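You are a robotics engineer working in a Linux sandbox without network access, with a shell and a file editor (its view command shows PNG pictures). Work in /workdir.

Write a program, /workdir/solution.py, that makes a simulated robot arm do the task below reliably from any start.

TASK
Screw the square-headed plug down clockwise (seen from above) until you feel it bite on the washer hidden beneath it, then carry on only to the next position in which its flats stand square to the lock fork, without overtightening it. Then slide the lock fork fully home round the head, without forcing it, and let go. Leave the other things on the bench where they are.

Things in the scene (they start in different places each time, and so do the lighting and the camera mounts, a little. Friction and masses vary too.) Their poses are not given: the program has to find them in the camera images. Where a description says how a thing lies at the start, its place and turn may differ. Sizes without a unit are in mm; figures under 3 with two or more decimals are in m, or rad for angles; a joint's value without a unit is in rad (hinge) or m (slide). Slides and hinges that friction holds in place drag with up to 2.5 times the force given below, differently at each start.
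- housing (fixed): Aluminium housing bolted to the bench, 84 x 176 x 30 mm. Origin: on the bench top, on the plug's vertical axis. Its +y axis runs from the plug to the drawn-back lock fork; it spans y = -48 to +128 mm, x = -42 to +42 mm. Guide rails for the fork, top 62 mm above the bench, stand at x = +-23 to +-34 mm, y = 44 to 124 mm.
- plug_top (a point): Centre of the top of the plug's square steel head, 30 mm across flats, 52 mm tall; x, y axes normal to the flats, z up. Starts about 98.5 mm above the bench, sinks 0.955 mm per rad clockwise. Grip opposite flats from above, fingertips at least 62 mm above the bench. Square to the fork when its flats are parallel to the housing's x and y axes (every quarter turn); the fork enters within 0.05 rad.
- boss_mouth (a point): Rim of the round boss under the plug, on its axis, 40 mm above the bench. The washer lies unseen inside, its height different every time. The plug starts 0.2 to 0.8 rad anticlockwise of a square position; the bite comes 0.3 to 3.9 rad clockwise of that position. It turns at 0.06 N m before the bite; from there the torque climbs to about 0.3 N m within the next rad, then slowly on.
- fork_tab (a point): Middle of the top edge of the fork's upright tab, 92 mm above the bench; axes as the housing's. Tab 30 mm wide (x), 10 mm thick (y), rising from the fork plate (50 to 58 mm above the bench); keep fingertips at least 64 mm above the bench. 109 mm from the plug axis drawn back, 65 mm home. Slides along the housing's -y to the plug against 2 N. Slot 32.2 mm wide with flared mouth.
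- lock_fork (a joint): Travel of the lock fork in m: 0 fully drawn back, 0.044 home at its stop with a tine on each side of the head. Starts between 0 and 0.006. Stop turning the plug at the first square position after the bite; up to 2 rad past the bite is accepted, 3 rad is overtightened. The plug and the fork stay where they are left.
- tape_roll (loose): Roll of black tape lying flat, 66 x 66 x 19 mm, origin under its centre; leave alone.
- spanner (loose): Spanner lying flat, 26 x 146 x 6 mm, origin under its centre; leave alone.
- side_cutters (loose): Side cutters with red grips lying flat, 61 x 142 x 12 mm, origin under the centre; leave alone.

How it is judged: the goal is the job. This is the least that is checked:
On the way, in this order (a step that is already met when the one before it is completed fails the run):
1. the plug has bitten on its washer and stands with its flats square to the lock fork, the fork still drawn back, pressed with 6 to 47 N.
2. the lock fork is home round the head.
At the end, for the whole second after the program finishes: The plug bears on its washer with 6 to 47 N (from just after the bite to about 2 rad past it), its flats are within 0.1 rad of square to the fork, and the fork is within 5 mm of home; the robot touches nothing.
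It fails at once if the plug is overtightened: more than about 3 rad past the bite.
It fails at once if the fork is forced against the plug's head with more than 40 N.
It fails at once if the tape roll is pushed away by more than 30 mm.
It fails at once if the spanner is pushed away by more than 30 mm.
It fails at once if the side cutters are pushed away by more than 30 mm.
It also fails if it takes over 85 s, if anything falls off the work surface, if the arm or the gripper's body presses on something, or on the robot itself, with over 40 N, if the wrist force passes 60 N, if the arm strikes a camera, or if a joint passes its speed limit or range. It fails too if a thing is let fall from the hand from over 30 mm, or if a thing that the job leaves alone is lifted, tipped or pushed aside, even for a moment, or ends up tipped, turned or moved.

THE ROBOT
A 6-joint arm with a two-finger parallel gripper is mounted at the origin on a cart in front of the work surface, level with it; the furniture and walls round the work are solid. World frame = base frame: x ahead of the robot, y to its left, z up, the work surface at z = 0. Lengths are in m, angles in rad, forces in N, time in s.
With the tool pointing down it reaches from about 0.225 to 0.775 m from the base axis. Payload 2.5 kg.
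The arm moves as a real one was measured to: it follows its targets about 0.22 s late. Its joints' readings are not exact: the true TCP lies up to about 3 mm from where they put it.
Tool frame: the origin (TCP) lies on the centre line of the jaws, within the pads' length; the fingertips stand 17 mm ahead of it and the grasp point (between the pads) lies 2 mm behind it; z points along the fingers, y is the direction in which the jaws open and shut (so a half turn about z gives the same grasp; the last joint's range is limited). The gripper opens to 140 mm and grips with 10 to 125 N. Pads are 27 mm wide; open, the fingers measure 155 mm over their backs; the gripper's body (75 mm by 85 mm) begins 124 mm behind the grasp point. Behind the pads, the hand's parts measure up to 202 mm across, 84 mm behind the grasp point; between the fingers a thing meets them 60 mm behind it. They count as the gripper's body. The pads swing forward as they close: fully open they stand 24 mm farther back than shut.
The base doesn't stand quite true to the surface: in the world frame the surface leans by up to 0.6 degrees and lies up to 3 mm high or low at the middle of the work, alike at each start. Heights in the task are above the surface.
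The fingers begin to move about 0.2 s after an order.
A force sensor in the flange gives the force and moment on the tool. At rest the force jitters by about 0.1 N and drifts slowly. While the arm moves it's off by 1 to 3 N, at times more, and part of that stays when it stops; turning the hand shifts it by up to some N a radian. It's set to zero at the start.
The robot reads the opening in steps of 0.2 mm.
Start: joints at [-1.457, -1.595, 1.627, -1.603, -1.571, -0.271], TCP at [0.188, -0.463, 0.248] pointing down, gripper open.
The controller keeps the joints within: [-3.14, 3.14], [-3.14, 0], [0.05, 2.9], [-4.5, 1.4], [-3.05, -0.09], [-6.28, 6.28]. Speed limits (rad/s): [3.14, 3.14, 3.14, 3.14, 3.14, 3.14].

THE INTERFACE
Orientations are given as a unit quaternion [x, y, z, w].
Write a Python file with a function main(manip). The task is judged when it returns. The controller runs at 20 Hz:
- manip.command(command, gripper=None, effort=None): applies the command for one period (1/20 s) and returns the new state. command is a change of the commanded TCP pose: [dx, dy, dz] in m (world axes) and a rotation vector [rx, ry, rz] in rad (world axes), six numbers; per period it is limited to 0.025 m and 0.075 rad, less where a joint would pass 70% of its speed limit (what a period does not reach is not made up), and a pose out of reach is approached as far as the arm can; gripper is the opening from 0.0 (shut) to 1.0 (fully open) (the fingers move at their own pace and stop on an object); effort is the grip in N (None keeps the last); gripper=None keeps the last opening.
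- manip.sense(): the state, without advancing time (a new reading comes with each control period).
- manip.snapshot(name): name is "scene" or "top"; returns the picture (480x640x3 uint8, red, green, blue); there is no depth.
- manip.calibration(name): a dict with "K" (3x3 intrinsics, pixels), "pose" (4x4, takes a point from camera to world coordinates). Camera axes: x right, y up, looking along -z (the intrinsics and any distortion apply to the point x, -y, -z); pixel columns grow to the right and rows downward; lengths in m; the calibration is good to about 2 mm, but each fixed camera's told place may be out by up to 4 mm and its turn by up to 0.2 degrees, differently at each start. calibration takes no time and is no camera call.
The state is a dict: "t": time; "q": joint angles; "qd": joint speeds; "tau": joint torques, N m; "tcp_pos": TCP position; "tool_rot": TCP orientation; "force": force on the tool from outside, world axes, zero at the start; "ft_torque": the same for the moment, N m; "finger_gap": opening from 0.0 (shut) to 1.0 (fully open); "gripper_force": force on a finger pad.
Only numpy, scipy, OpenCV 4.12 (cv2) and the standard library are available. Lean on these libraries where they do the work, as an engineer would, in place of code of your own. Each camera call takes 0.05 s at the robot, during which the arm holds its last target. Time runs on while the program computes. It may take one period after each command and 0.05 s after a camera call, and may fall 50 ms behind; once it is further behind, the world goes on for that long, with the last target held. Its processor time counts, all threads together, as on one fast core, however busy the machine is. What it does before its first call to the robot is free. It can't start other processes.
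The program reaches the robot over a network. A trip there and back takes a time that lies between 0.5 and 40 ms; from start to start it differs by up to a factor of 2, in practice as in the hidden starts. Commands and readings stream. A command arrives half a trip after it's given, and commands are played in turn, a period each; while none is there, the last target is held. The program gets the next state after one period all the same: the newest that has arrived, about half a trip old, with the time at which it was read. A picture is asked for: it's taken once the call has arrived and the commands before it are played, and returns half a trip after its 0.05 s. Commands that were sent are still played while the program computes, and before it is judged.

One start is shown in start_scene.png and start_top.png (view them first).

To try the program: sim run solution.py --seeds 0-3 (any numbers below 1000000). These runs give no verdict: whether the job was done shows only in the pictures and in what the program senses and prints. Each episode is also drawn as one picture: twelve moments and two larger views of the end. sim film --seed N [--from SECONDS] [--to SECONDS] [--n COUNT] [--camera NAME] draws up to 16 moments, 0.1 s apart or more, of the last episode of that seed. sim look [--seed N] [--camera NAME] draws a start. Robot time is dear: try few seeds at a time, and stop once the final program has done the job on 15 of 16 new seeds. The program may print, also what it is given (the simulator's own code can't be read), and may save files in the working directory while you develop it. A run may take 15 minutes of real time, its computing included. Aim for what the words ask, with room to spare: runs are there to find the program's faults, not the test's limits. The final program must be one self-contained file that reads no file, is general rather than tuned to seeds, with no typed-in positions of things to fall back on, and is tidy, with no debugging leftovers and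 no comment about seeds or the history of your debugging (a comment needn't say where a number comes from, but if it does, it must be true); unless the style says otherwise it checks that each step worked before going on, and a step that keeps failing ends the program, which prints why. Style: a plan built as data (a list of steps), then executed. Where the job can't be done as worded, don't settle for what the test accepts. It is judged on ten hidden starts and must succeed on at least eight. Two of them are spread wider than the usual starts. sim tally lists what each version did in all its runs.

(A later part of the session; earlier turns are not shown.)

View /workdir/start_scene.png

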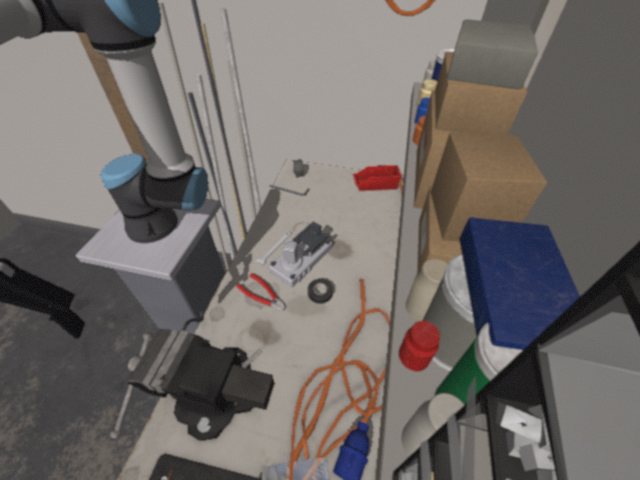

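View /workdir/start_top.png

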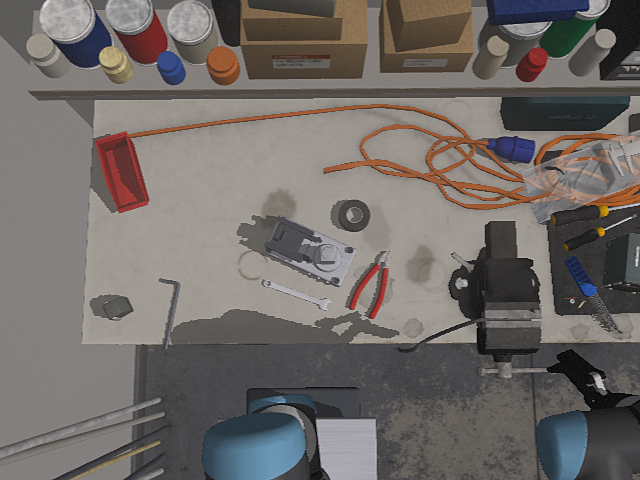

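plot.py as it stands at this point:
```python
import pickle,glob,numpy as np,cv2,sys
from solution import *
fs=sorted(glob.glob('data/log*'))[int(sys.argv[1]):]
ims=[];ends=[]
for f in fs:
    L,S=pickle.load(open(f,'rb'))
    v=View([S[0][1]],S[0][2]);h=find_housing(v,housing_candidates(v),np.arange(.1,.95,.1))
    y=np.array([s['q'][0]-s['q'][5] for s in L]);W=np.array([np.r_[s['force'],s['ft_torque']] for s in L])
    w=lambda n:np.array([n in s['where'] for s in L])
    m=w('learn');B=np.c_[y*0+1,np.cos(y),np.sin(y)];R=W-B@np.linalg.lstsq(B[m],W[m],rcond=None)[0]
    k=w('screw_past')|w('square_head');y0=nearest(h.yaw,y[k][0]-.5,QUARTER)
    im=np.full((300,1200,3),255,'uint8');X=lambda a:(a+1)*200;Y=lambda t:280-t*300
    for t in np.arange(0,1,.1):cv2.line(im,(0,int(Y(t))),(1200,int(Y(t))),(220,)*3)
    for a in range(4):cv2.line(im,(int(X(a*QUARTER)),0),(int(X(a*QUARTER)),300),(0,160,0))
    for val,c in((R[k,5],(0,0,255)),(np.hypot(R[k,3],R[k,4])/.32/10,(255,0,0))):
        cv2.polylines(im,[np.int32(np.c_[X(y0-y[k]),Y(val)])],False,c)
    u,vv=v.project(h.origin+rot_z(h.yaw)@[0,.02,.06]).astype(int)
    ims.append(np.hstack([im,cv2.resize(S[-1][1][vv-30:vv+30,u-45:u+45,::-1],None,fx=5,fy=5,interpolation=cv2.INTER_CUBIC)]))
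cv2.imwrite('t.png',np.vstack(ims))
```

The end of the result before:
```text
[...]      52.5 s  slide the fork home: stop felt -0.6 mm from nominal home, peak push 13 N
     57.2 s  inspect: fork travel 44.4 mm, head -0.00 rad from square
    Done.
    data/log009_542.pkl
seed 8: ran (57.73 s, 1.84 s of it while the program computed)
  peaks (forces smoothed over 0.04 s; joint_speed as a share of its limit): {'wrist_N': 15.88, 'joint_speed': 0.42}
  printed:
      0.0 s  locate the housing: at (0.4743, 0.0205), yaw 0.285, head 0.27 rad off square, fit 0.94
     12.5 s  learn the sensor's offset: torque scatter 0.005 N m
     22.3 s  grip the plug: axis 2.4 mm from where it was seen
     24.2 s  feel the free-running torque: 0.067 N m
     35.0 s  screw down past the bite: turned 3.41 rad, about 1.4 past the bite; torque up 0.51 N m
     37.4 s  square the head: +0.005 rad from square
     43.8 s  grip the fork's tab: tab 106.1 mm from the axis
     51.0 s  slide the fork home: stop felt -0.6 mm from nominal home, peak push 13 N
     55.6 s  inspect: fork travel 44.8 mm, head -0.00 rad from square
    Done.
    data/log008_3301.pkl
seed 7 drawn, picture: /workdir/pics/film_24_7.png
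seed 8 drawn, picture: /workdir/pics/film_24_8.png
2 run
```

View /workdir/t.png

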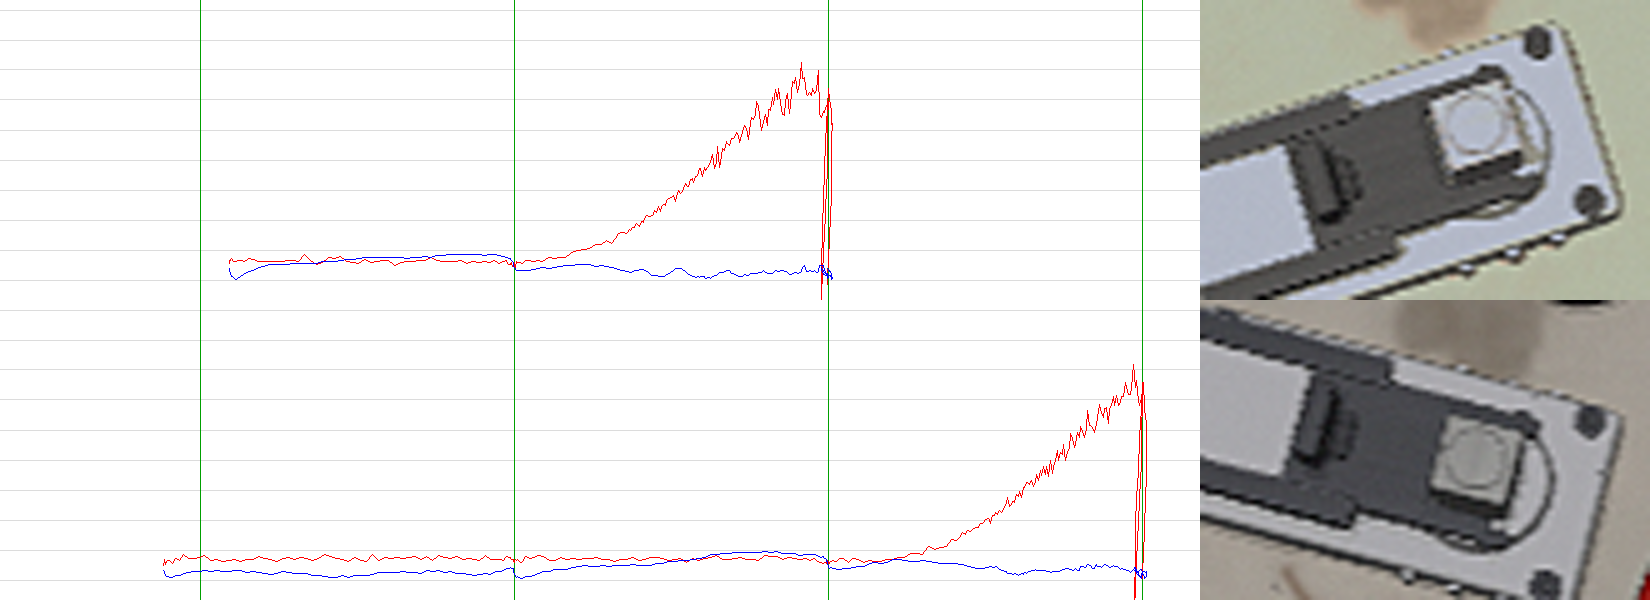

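```bash
cd /workdir; sed -n '1,45p;265,470p' solution.py; sim run solution.py --seeds 100-103 | grep -v drawn
```

```text
"""Screw the plug down to the first square position past its bite, then slide the lock fork home.

The top camera finds the housing; the plug's axis, the bite and the fork's stop are found by feel.
"""
from collections import namedtuple

import cv2
import numpy as np
from scipy.optimize import least_squares
from scipy.spatial.transform import Rotation

MM = 1e-3
QUARTER = np.pi / 2


class StepFailed(Exception):
    """A step's check did not pass."""


def require(condition, reason):
    if not condition:
        raise StepFailed(reason)


def nearest(angle, reference, period):
    """The angle plus whole periods that lies nearest to the reference."""
    return angle + period * np.round((reference - angle) / period)


def rot_z(angle):
    c, s = np.cos(angle), np.sin(angle)
    return np.array([[c, -s, 0.0], [s, c, 0.0], [0.0, 0.0, 1.0]])


# ---------------------------------------------------------------- seeing

Sighting = namedtuple("Sighting", "origin yaw head_turn travel quality")


class View:
    """A camera's log-brightness picture with its calibration."""

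    def __init__(self, pictures, calibration):
        self.image = np.log(np.mean(pictures, axis=(0, 3)) + 30.0).astype(np.float32)
        self.K = np.asarray(calibration["K"])
        self.offset[0] += self.hold(0.3)

    def move(self, pos, yaw=None, gap=None, speed=0.12, rate=1.3, settle=0.35, guarded=True):
        """A smooth, straight free move within a peak speed and rate; returns the (yaw, wrench) readings."""
        shift, turn = pos - self.pos, 0.0 if yaw is None else yaw - self.yaw
        seconds = np.pi / 2 * max(np.linalg.norm(shift) / speed, abs(turn) / rate)
        readings, before = [], self.force()
        for share in np.diff(-np.cos(np.linspace(0, np.pi, int(seconds / DT) + 2))) / 2:
            self.step(shift * share, turn * share, gap)
            readings.append((self.measured_yaw(), self.wrench()))
            if guarded and np.linalg.norm(self.force()) > BUMP + np.linalg.norm(before):
                self.step(np.clip(self.measured_pos() - self.pos, -14 * MM, 14 * MM))
                raise StepFailed("the hand met something on its way")
        if settle:
            self.hold(settle)
        return readings

    def grip(self, width, effort):
        """Closes lightly on a fixed thing, gives way until it is midway between the jaws, then grips."""
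        self.tare()
        across, calm = rot_z(self.yaw)[:, 1], 0
        for _ in range(round(7.0 / DT)):
            self.step(across * (self.give() @ across), gap=0.0, effort=10.0)
            centred = self.state["gripper_force"] > 5 and abs(self.force() @ across) < 1.0
            calm = calm + 1 if centred and abs(self.gap() - width) < 2 * MM else 0
            if calm == 5:
                break
        else:
            raise StepFailed(f"no centred grip: the jaws stand at {self.gap() / MM:.1f} mm, not {width / MM:.0f}")
        self.step(effort=effort)
        self.hold(0.3)

    def release(self, gap):
        for _ in range(round(2.0 / DT)):
            if abs(self.gap() - gap) < 2 * MM:
                return
            self.step(gap=gap)
        raise StepFailed("the jaws did not open")


# ---------------------------------------------------------------- the job

HEAD_WIDTH, HEAD_OPENING, HEAD_GRIP = 30 * MM, 70 * MM, 45.0
TAB_THICKNESS, TAB_OPENING, TAB_GRIP = 10 * MM, 36 * MM, 20.0
TRAVEL_HEIGHT = 0.25                  # of the TCP, over the clutter on the bench
CLEAR_HEIGHT = 120 * MM + FINGERTIP   # of the TCP, fingertips over the head and the tab
GRIP_HEIGHT = 76 * MM + FINGERTIP     # of the TCP, on the head or the tab
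PITCH = 0.955 * MM                    # per rad
WIND_UP = 4.5                         # rad turned in free air before gripping
FREE_TURN = 0.42                      # rad from the start within which there is no bite
FREE_RATE, LOADED_RATE = 0.6, 0.17    # rad/s before and after the bite
TURN_ACCELERATION = 1.2               # rad/s^2
BITE_RISE = 0.09                      # N m over the free-running torque
TORQUE_LIMIT = 1.2                    # N m
SQUARE_TOLERANCE = 0.02               # rad
TAB_BACK, TAB_HOME = 109 * MM, 65 * MM
FORK_PUSH = 11.0                      # N, at which the fork counts as stopped


class Job:
    """The steps of the plan and what they find out. Each raises StepFailed or returns a note."""

    def __init__(self, manip):
        self.manip = manip
        self.arm = Arm(manip)
        self.parking = self.arm.pos.copy()
        self.seen = None           # the housing in the first picture
        self.axis = None           # the plug's axis at bench level
        self.start_yaw = None      # the hand's yaw on the unturned plug
        self.free_torque = np.inf  # the plug's torque before the bite
        self.square_yaw = None     # the hand's yaw at the latest square position

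    def look(self):
        return View([self.manip.snapshot("top") for _ in range(2)], self.manip.calibration("top"))

    def fork_direction(self):
        return rot_z(self.seen.yaw)[:, 1]

    def tab_distance(self):
        return (self.arm.measured_pos() - self.axis) @ self.fork_direction()

    def first_grip_yaw(self):
        """On the flats as seen, with the wrist wound so as to leave room for the whole turn."""
        return nearest(self.seen.yaw + self.seen.head_turn, 1.0, QUARTER)

    def rise(self):
        if self.arm.pos[2] < CLEAR_HEIGHT - MM:
            self.arm.move(np.r_[self.arm.pos[:2], CLEAR_HEIGHT], settle=0.1)

    def straddle(self, spot, yaw, opening):
        """Brings the open jaws down round a spot from above."""
        self.arm.release(opening)
        self.rise()
        self.arm.move(spot + CLEAR_HEIGHT * UP, yaw, speed=0.2, settle=0.1)
        self.arm.move(spot + GRIP_HEIGHT * UP, speed=0.06)

    def screw(self, yaw, top_rate=FREE_RATE):
        """Turns the held plug clockwise down its thread, slowly under load; returns (yaws, torques)."""
        arm, yaws, torques = self.arm, [], []
        rate, resting = 0.0, 0
        while resting < 7:
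            to_go = max(arm.yaw - yaw, 0.0)
            loaded = torques and np.mean(torques[-3:]) > self.free_torque + BITE_RISE / 2.5
            braking = np.sqrt(2 * TURN_ACCELERATION * to_go)
            rate = min(rate + TURN_ACCELERATION * DT, LOADED_RATE if loaded else top_rate, braking, to_go / DT)
            resting += to_go < 1e-6
            arm.step(arm.give() - rate * DT * PITCH * UP, -rate * DT)
            yaws.append(arm.measured_yaw())
            torques.append(arm.torque())
            require(torques[-1] < TORQUE_LIMIT, "the plug is too hard to turn")
            require(abs(arm.gap() - HEAD_WIDTH) < 3.5 * MM, "the head slipped in the jaws")
        return np.array(yaws), np.array(torques)

    def locate_housing(self):
        view = self.look()
        self.seen = find_housing(view, housing_candidates(view), np.arange(0.1, 0.95, 0.1))
        require(self.seen.quality > 0.5, f"nothing looks like the housing (fit {self.seen.quality:.2f})")
        require(self.seen.travel < 12 * MM, "the fork is not drawn back")
        self.axis = self.seen.origin
        return (f"at ({self.axis[0]:.4f}, {self.axis[1]:.4f}), yaw {self.seen.yaw:.3f}, "
                f"head {self.seen.head_turn:.2f} rad off square, fit {self.seen.quality:.2f}")

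    def approach(self):
        arm, target = self.arm, self.axis + TRAVEL_HEIGHT * UP
        arm.move(target, self.first_grip_yaw() - WIND_UP, HEAD_OPENING, speed=0.3, rate=0.9, settle=0.8,
                 guarded=False)
        arm.pos, arm.yaw = arm.measured_pos(), arm.measured_yaw()
        require(np.linalg.norm(arm.pos - target) < 5 * MM, "the housing is out of reach")

    def learn_sensor_offset(self):
        """Winds the wrist up in free air and fits how the sensor's zero shifts with its turn."""
        arm = self.arm
        arm.move(arm.pos, self.first_grip_yaw() - WIND_UP, settle=0, guarded=False)
        yaws, wrenches = zip(*arm.move(arm.pos, self.first_grip_yaw(), settle=0, guarded=False))
        basis = np.array([harmonics(yaw) for yaw in yaws])
        change = np.linalg.lstsq(basis, np.array(wrenches), rcond=None)[0]
        arm.offset += change
        scatter = np.std((wrenches - basis @ change)[:, 5])
        require(scatter < BITE_RISE / 3, f"the torque reading scatters by {scatter:.3f} N m")
        return f"torque scatter {scatter:.3f} N m"

    def grip_plug(self):
        """Centres the hand on one pair of flats, then on the other, and keeps hold."""
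        arm = self.arm
        self.straddle(self.axis, self.first_grip_yaw(), HEAD_OPENING)
        arm.grip(HEAD_WIDTH, 10.0)
        arm.release(HEAD_OPENING)
        arm.move(arm.pos, arm.yaw + QUARTER)
        arm.grip(HEAD_WIDTH, HEAD_GRIP)
        self.start_yaw = arm.yaw
        miss = np.linalg.norm((arm.measured_pos() - self.axis)[:2])
        return f"axis {miss / MM:.1f} mm from where it was seen"

    def feel_free_torque(self):
        yaws, torques = self.screw(self.start_yaw - FREE_TURN, FREE_RATE / 2)
        turned = self.start_yaw - yaws
        self.free_torque = np.median(torques[(turned > 0.1) & (turned < FREE_TURN - 0.01)])
        require(0.02 < self.free_torque < 0.22, f"the plug runs at {self.free_torque:.3f} N m")
        return f"{self.free_torque:.3f} N m"

    def screw_past_bite(self):
        """Turns from one square position to the next until the torque on arriving shows the bite."""
        self.square_yaw = nearest(self.seen.yaw, self.start_yaw - 0.5, QUARTER)
        bite_yaw = self.arm.yaw
        for _ in range(4):
            self.square_yaw -= QUARTER
            yaws, torques = self.screw(self.square_yaw)
            to_go, rise = yaws - self.square_yaw, torques - self.free_torque
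            bite_yaw = yaws[(rise < 0.01) & (to_go > 0.01)].min(initial=bite_yaw)
            arriving = np.median(rise[(to_go > 0.01) & (to_go < 0.08)])
            if arriving > BITE_RISE:
                return (f"turned {self.start_yaw - self.square_yaw:.2f} rad, about "
                        f"{bite_yaw - self.square_yaw:.1f} past the bite; torque up {arriving:.2f} N m")
        raise StepFailed("no bite was felt")

    def square_head(self):
        """Makes up for the give of the pads: the head's true turn is the hand's at zero torque."""
        arm = self.arm
        for _ in range(4):
            loaded = arm.yaw
            while arm.torque() > 0.02:
                require(arm.yaw < loaded + 0.15, "the torque does not relax")
                arm.step(arm.give(), 0.05 * DT)
            short = arm.measured_yaw() - self.square_yaw
            require(short > -1.5 * SQUARE_TOLERANCE, f"the head is {-short:.3f} rad past square")
            if short < SQUARE_TOLERANCE:
                self.axis = arm.measured_pos() * [1, 1, 0]
                return f"{short:+.3f} rad from square"
            self.screw(loaded - short + SQUARE_TOLERANCE / 2, LOADED_RATE)
        raise StepFailed(f"the head stays {short:+.3f} rad from square")

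    def let_go(self, opening):
        self.arm.release(opening)
        self.rise()

    def grip_tab(self):
        spot = self.axis + (TAB_BACK - self.seen.travel) * self.fork_direction()
        self.straddle(spot, nearest(self.seen.yaw, self.arm.yaw + 0.5, np.pi), TAB_OPENING)
        self.arm.grip(TAB_THICKNESS, TAB_GRIP)
        return f"tab {self.tab_distance() / MM:.1f} mm from the axis"

    def slide_fork(self):
        """Slides the fork until it stops, slowly near home, then takes the push off again."""
        arm, back, peak = self.arm, self.fork_direction(), 0.0
        while arm.force() @ back < FORK_PUSH:
            to_go = (arm.pos - self.axis) @ back - TAB_HOME
seed 100: ran (52.12 s, 1.67 s of it while the program computed)
  peaks (forces smoothed over 0.04 s; joint_speed as a share of its limit): {'wrist_N': 19.88, 'joint_speed': 0.51}
  printed:
      0.0 s  locate the housing: at (0.5224, 0.1404), yaw -0.457, head 0.20 rad off square, fit 0.83
     11.4 s  learn the sensor's offset: torque scatter 0.005 N m
     23.0 s  grip the plug: axis 7.5 mm from where it was seen
     25.0 s  feel the free-running torque: 0.065 N m
     32.5 s  screw down past the bite: turned 3.34 rad, about 0.6 past the bite; torque up 0.20 N m
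     32.9 s  square the head: +0.010 rad from square
     38.3 s  grip the fork's tab: tab 103.4 mm from the axis
     45.1 s  slide the fork home: stop felt -0.6 mm from nominal home, peak push 13 N
     50.3 s  inspect: fork travel 44.8 mm, head -0.00 rad from square
    Done.
seed 101: ran (55.58 s, 1.48 s of it while the program computed)
  peaks (forces smoothed over 0.04 s; joint_speed as a share of its limit): {'wrist_N': 13.02, 'joint_speed': 0.43}
  printed:
      0.0 s  locate the housing: at (0.5790, -0.0185), yaw 0.091, head 0.63 rad off square, fit 0.87
     12.1 s  learn the sensor's offset: torque scatter 0.012 N m
     20.3 s  grip the plug: axis 0.2 mm from where it was seen
     22.2 s  feel the free-running torque: 0.057 N m
     35.9 s  screw down past the bite: turned 5.34 rad, about 1.0 past the bite; torque up 0.40 N m
     36.4 s  square the head: +0.015 rad from square
     42.0 s  grip the fork's tab: tab 103.9 mm from the axis
     49.0 s  slide the fork home: stop felt -0.4 mm from nominal home, peak push 13 N
     53.7 s  inspect: fork travel 44.3 mm, head +0.03 rad from square
    Done.
seed 102: ran (57.34 s, 1.68 s of it while the program computed)
  peaks (forces smoothed over 0.04 s; joint_speed as a share of its limit): {'wrist_N': 17.68, 'joint_speed': 0.43}
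  printed:
      0.0 s  locate the housing: at (0.5152, 0.0683), yaw -0.204, head 0.47 rad off square, fit 0.68
     12.6 s  learn the sensor's offset: torque scatter 0.004 N m
     22.5 s  grip the plug: axis 2.2 mm from where it was seen
     24.5 s  feel the free-running torque: 0.065 N m
     34.7 s  screw down past the bite: turned 3.61 rad, about 1.2 past the bite; torque up 0.52 N m
     36.9 s  square the head: +0.020 rad from square
     43.2 s  grip the fork's tab: tab 103.6 mm from the axis
     50.2 s  slide the fork home: stop felt -0.8 mm from nominal home, peak push 13 N
     55.0 s  inspect: fork travel 44.5 mm, head +0.00 rad from square
    Done.
seed 103: ran (50.12 s, 1.46 s of it while the program computed)
  peaks (forces smoothed over 0.04 s; joint_speed as a share of its limit): {'wrist_N': 22.84, 'joint_speed': 0.41}
  printed:
      0.0 s  locate the housing: at (0.4952, -0.0773), yaw 0.357, head 0.29 rad off square, fit 0.94
     12.1 s  learn the sensor's offset: torque scatter 0.009 N m
     23.8 s  grip the plug: axis 6.7 mm from where it was seen
     25.7 s  feel the free-running torque: 0.066 N m
     30.9 s  screw down past the bite: turned 1.87 rad, about 1.0 past the bite; torque up 0.35 N m
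     31.5 s  square the head: +0.016 rad from square
     36.7 s  grip the fork's tab: tab 107.1 mm from the axis
     43.9 s  slide the fork home: stop felt -0.4 mm from nominal home, peak push 13 N
     48.1 s  inspect: fork travel 44.8 mm, head +0.00 rad from square
    Done.
4 run
```

```bash
cd /workdir; sim run solution.py --seeds 104-109 | tee r2.txt | grep -vE "drawn|offset|tab:"
```

```text
seed 104: ran (58.64 s, 0.99 s of it while the program computed)
  peaks (forces smoothed over 0.04 s; joint_speed as a share of its limit): {'wrist_N': 22.81, 'joint_speed': 0.47}
  printed:
      0.0 s  locate the housing: at (0.4880, 0.0696), yaw -0.374, head 0.56 rad off square, fit 0.89
     20.8 s  grip the plug: axis 5.8 mm from where it was seen
     22.8 s  feel the free-running torque: 0.061 N m
     38.3 s  screw down past the bite: turned 5.27 rad, about 1.6 past the bite; torque up 0.56 N m
     38.9 s  square the head: +0.018 rad from square
     51.9 s  slide the fork home: stop felt +0.4 mm from nominal home, peak push 13 N
     56.7 s  inspect: fork travel 44.8 mm, head +0.02 rad from square
    Done.
seed 105: ran (49.83 s, 1.01 s of it while the program computed)
  peaks (forces smoothed over 0.04 s; joint_speed as a share of its limit): {'wrist_N': 23.5, 'joint_speed': 0.46}
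  printed:
      0.0 s  locate the housing: at (0.5264, 0.1091), yaw -0.000, head 0.57 rad off square, fit 0.88
     23.4 s  grip the plug: axis 5.7 mm from where it was seen
     25.3 s  feel the free-running torque: 0.053 N m
     30.6 s  screw down past the bite: turned 2.14 rad, about 1.2 past the bite; torque up 0.16 N m
     30.9 s  square the head: +0.007 rad from square
     42.9 s  slide the fork home: stop felt -0.4 mm from nominal home, peak push 13 N
     47.9 s  inspect: fork travel 44.4 mm, head +0.00 rad from square
    Done.
seed 106: ran (48.38 s, 1.66 s of it while the program computed)
  peaks (forces smoothed over 0.04 s; joint_speed as a share of its limit): {'wrist_N': 22.56, 'joint_speed': 0.45}
  printed:
      0.0 s  locate the housing: at (0.4671, -0.1133), yaw -0.040, head 0.20 rad off square, fit 0.75
     21.6 s  grip the plug: axis 5.3 mm from where it was seen
     23.5 s  feel the free-running torque: 0.064 N m
     28.1 s  screw down past the bite: turned 1.77 rad, about 0.8 past the bite; torque up 0.26 N m
     28.6 s  square the head: +0.011 rad from square
     42.2 s  slide the fork home: stop felt -0.9 mm from nominal home, peak push 13 N
     46.4 s  inspect: fork travel 44.9 mm, head +0.02 rad from square
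    Done.
seed 107: ran (52.18 s, 1.45 s of it while the program computed)
  peaks (forces smoothed over 0.04 s; joint_speed as a share of its limit): {'wrist_N': 20.07, 'joint_speed': 0.46}
  printed:
      0.0 s  locate the housing: at (0.4917, 0.0860), yaw 0.236, head 0.48 rad off square, fit 0.88
     22.5 s  grip the plug: axis 3.4 mm from where it was seen
     24.4 s  feel the free-running torque: 0.066 N m
     30.6 s  screw down past the bite: turned 2.05 rad, about 0.8 past the bite; torque up 0.40 N m
     32.6 s  square the head: +0.008 rad from square
     45.3 s  slide the fork home: stop felt -0.7 mm from nominal home, peak push 13 N
     50.2 s  inspect: fork travel 44.5 mm, head +0.02 rad from square
    Done.
seed 108: ran (51.23 s, 1.27 s of it while the program computed)
  peaks (forces smoothed over 0.04 s; joint_speed as a share of its limit): {'wrist_N': 22.37, 'joint_speed': 0.41}
  printed:
      0.0 s  locate the housing: at (0.5375, -0.0227), yaw -0.151, head 0.68 rad off square, fit 0.79
     23.2 s  grip the plug: axis 4.8 mm from where it was seen
     25.1 s  feel the free-running torque: 0.065 N m
     31.4 s  screw down past the bite: turned 2.25 rad, about 1.0 past the bite; torque up 0.41 N m
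     31.9 s  square the head: +0.015 rad from square
     44.6 s  slide the fork home: stop felt -0.6 mm from nominal home, peak push 13 N
     49.2 s  inspect: fork travel 44.3 mm, head +0.01 rad from square
    Done.
seed 109: ran (50.93 s, 1.29 s of it while the program computed)
  peaks (forces smoothed over 0.04 s; joint_speed as a share of its limit): {'wrist_N': 23.78, 'joint_speed': 0.41}
  printed:
      0.0 s  locate the housing: at (0.5527, 0.0080), yaw -0.169, head 0.46 rad off square, fit 0.91
     24.9 s  grip the plug: axis 8.1 mm from where it was seen
     26.8 s  feel the free-running torque: 0.064 N m
     31.1 s  screw down past the bite: turned 2.03 rad, about 0.7 past the bite; torque up 0.15 N m
     31.5 s  square the head: +0.009 rad from square
     44.2 s  slide the fork home: stop felt -0.5 mm from nominal home, peak push 13 N
     49.0 s  inspect: fork travel 44.3 mm, head +0.01 rad from square
    Done.
6 run
```

```bash
cd /workdir; sim run solution.py --seeds 110-115 | tee r3.txt | grep -vE "drawn|offset|tab:"; (cat solution.py; echo "PLAN=PLAN[:8]"; cat logwrap.py) > exp.py; sim run exp.py --seeds 105 | grep -E "bite|free"; python3 plot.py 10; python3 - <<'E'
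import cv2,glob,numpy as np
o=[]
for s in range(100,116):
    f=sorted(glob.glob('pics/film_*_%d.png'%s),key=lambda f:int(f.split('_')[1]))[0]
    a=cv2.resize(cv2.imread(f)[790:980,150:420],(412,290),interpolation=cv2.INTER_CUBIC);cv2.putText(a,str(s),(5,20),0,.7,(255,0,0),2);o.append(a)
cv2.imwrite('t.png',np.vstack([np.hstack(o[i:i+4]) for i in range(0,16,4)]+[cv2.imread('t.png')[:,:1648]]))
E
sim tally
```

View /workdir/t.png

```text
seed 110: ran (61.53 s, 1.25 s of it while the program computed)
  peaks (forces smoothed over 0.04 s; joint_speed as a share of its limit): {'wrist_N': 21.2, 'joint_speed': 0.43}
  printed:
      0.0 s  locate the housing: at (0.5489, 0.0025), yaw 0.009, head 0.60 rad off square, fit 0.82
     24.0 s  grip the plug: axis 8.5 mm from where it was seen
     25.9 s  feel the free-running torque: 0.063 N m
     39.7 s  screw down past the bite: turned 5.31 rad, about 1.2 past the bite; torque up 0.50 N m
     42.0 s  square the head: +0.008 rad from square
     54.9 s  slide the fork home: stop felt -0.6 mm from nominal home, peak push 13 N
     59.6 s  inspect: fork travel 44.3 mm, head -0.00 rad from square
    Done.
seed 111: ran (49.4 s, 1.24 s of it while the program computed)
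  peaks (forces smoothed over 0.04 s; joint_speed as a share of its limit): {'wrist_N': 22.0, 'joint_speed': 0.44}
  printed:
      0.0 s  locate the housing: at (0.5024, 0.0706), yaw 0.152, head 0.40 rad off square, fit 0.75
     22.9 s  grip the plug: axis 4.1 mm from where it was seen
     24.9 s  feel the free-running torque: 0.065 N m
     29.9 s  screw down past the bite: turned 1.97 rad, about 0.9 past the bite; torque up 0.28 N m
     30.5 s  square the head: +0.016 rad from square
     42.6 s  slide the fork home: stop felt -0.6 mm from nominal home, peak push 13 N
     47.5 s  inspect: fork travel 45.0 mm, head +0.00 rad from square
    Done.
seed 112: ran (56.58 s, 1.67 s of it while the program computed)
  peaks (forces smoothed over 0.04 s; joint_speed as a share of its limit): {'wrist_N': 13.28, 'joint_speed': 0.42}
  printed:
      0.0 s  locate the housing: at (0.5737, 0.0382), yaw -0.488, head 0.76 rad off square, fit 0.86
     23.1 s  grip the plug: axis 2.2 mm from where it was seen
     25.1 s  feel the free-running torque: 0.054 N m
     34.6 s  screw down past the bite: turned 3.90 rad, about 0.9 past the bite; torque up 0.43 N m
     36.6 s  square the head: +0.008 rad from square
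     49.6 s  slide the fork home: stop felt -0.1 mm from nominal home, peak push 13 N
     54.5 s  inspect: fork travel 44.8 mm, head +0.01 rad from square
    Done.
seed 113: ran (56.15 s, 1.22 s of it while the program computed)
  peaks (forces smoothed over 0.04 s; joint_speed as a share of its limit): {'wrist_N': 22.48, 'joint_speed': 0.43}
  printed:
      0.0 s  locate the housing: at (0.5088, 0.0065), yaw 0.106, head 0.50 rad off square, fit 0.91
     22.3 s  grip the plug: axis 3.3 mm from where it was seen
     24.3 s  feel the free-running torque: 0.044 N m
     36.5 s  screw down past the bite: turned 5.21 rad, about 0.6 past the bite; torque up 0.30 N m
     37.1 s  square the head: +0.018 rad from square
     49.7 s  slide the fork home: stop felt -0.6 mm from nominal home, peak push 13 N
     54.3 s  inspect: fork travel 44.8 mm, head +0.08 rad from square
    Done.
seed 114: ran (53.37 s, 1.6 s of it while the program computed)
  peaks (forces smoothed over 0.04 s; joint_speed as a share of its limit): {'wrist_N': 21.38, 'joint_speed': 0.44}
  printed:
      0.0 s  locate the housing: at (0.5523, 0.0476), yaw 0.204, head 0.41 rad off square, fit 0.87
     23.5 s  grip the plug: axis 8.5 mm from where it was seen
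     25.4 s  feel the free-running torque: 0.063 N m
     32.5 s  screw down past the bite: turned 3.56 rad, about 0.4 past the bite; torque up 0.11 N m
     32.9 s  square the head: +0.007 rad from square
     46.4 s  slide the fork home: stop felt -0.3 mm from nominal home, peak push 13 N
     51.2 s  inspect: fork travel 44.6 mm, head -0.01 rad from square
    Done.
seed 115: ran (48.85 s, 1.34 s of it while the program computed)
  peaks (forces smoothed over 0.04 s; joint_speed as a share of its limit): {'wrist_N': 16.11, 'joint_speed': 0.47}
  printed:
      0.0 s  locate the housing: at (0.4894, 0.0368), yaw 0.318, head 0.80 rad off square, fit 0.88
     21.6 s  grip the plug: axis 3.1 mm from where it was seen
     23.6 s  feel the free-running torque: 0.068 N m
     29.4 s  screw down past the bite: turned 2.37 rad, about 0.9 past the bite; torque up 0.30 N m
     30.0 s  square the head: +0.018 rad from square
     42.2 s  slide the fork home: stop felt -0.6 mm from nominal home, peak push 13 N
     46.9 s  inspect: fork travel 45.1 mm, head +0.04 rad from square
    Done.
6 run
     25.4 s  feel the free-running torque: 0.052 N m
     31.1 s  screw down past the bite: turned 2.14 rad, about 1.3 past the bite; torque up 0.16 N m
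version 1, cap.py: 12 runs, on seeds 0-11; peak wrist force 0 N, highest fall 0 mm, largest shift of a thing to be left alone 0 mm
version 2, exp.py: 1 runs, on seeds 1; peak wrist force 22 N, highest fall 0 mm, largest shift of a thing to be left alone 0 mm
version 3, exp.py: 2 runs, on seeds 1-2; peak wrist force 22 N, highest fall 0 mm, largest shift of a thing to be left alone 0 mm
version 4, exp.py: 1 runs, on seeds 1; peak wrist force 22 N, highest fall 0 mm, largest shift of a thing to be left alone 0 mm
version 5, exp.py: 4 runs, on seeds 3-6; peak wrist force 22 N, highest fall 0 mm, largest shift of a thing to be left alone 0 mm
version 6, exp.py: 2 runs, on seeds 3-4; peak wrist force 7 N, highest fall 0 mm, largest shift of a thing to be left alone 0 mm
version 7, exp.py: 2 runs, on seeds 7-8; peak wrist force 16 N, highest fall 0 mm, largest shift of a thing to be left alone 0 mm
version 8, solution.py as it stands: 16 runs, on seeds 100-115; peak wrist force 24 N, highest fall 0 mm, largest shift of a thing to be left alone 0 mm
version 9, exp.py: 1 runs, on seeds 105; peak wrist force 24 N, highest fall 0 mm, largest shift of a thing to be left alone 0 mm
```

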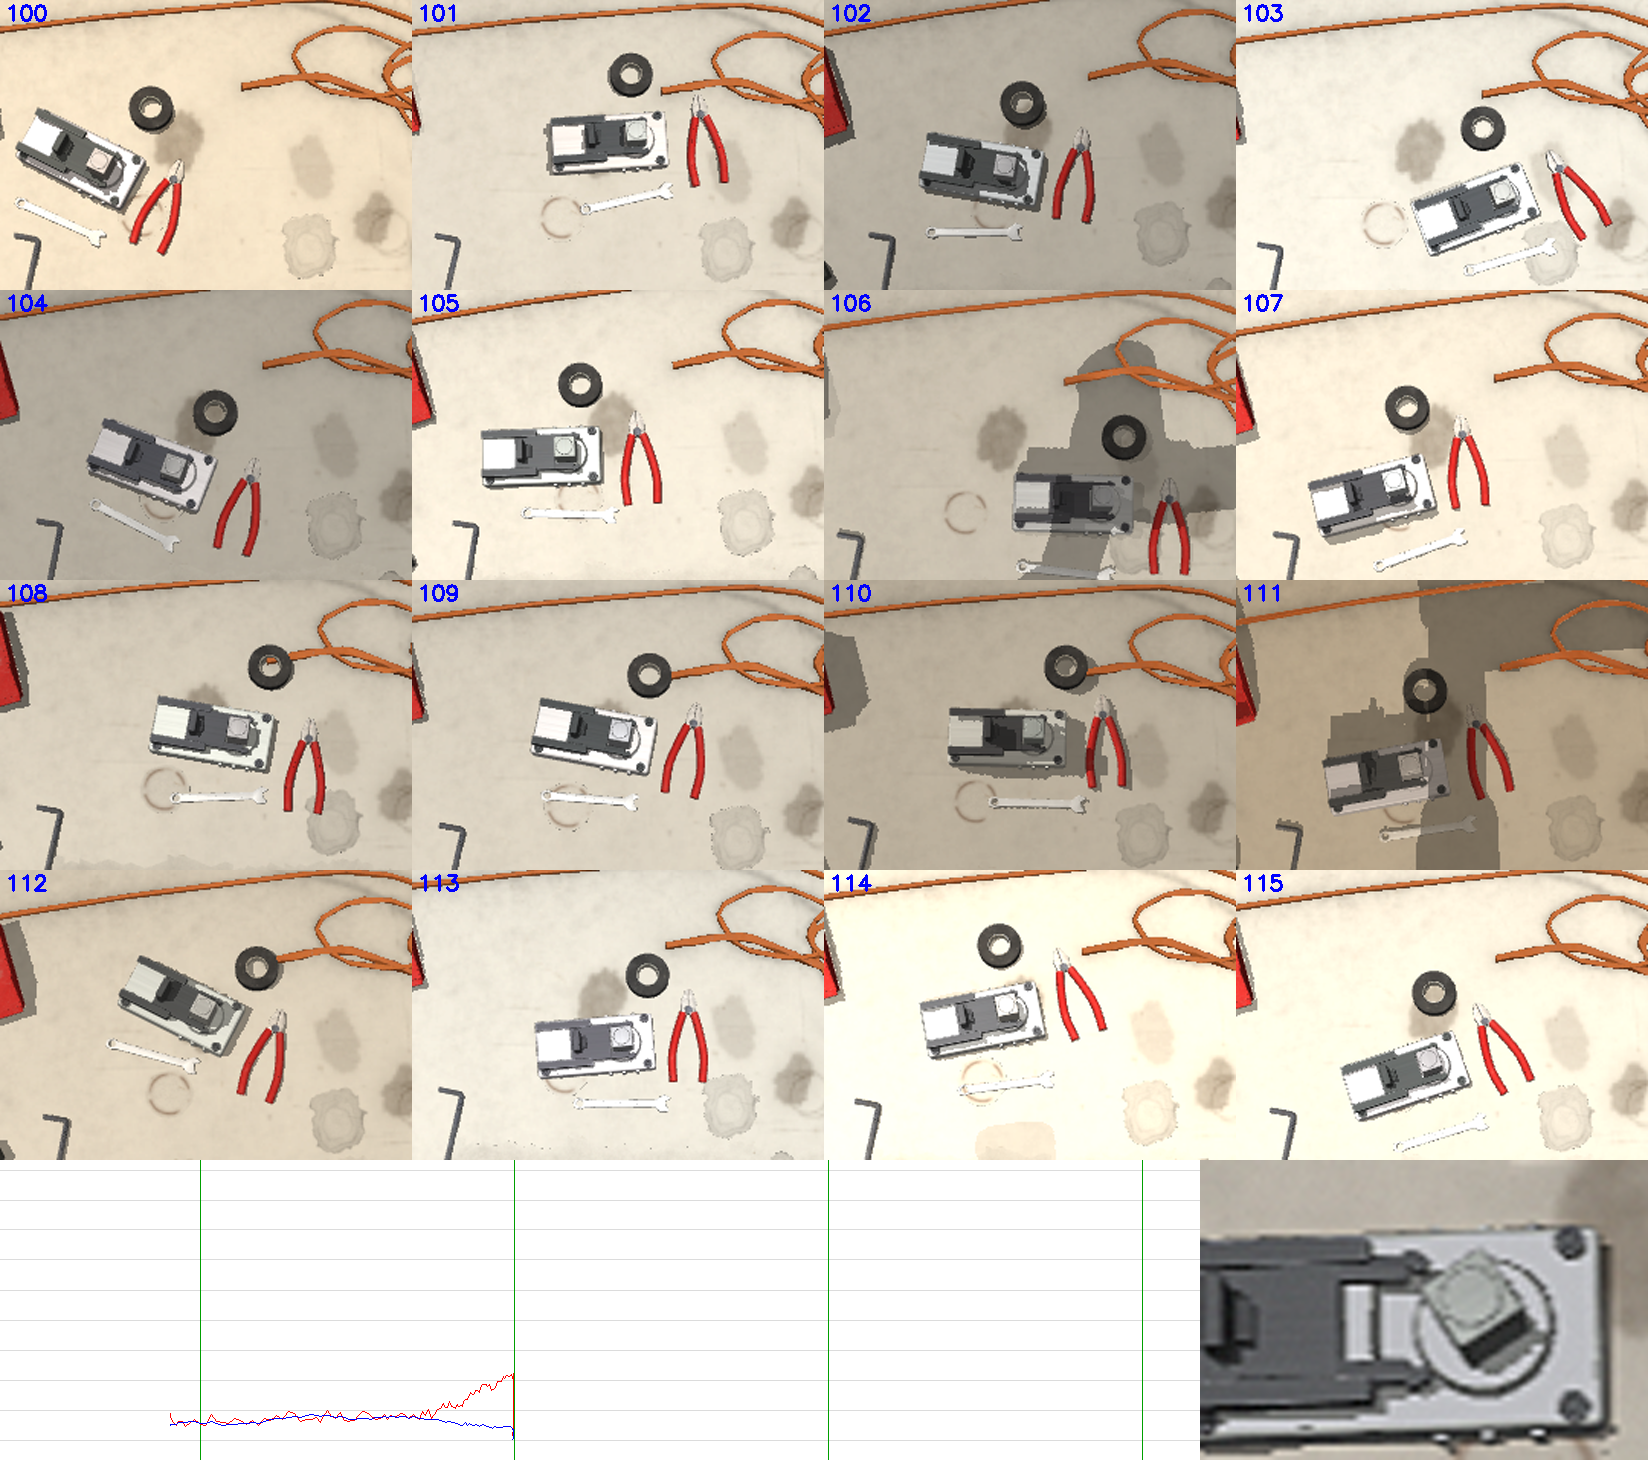

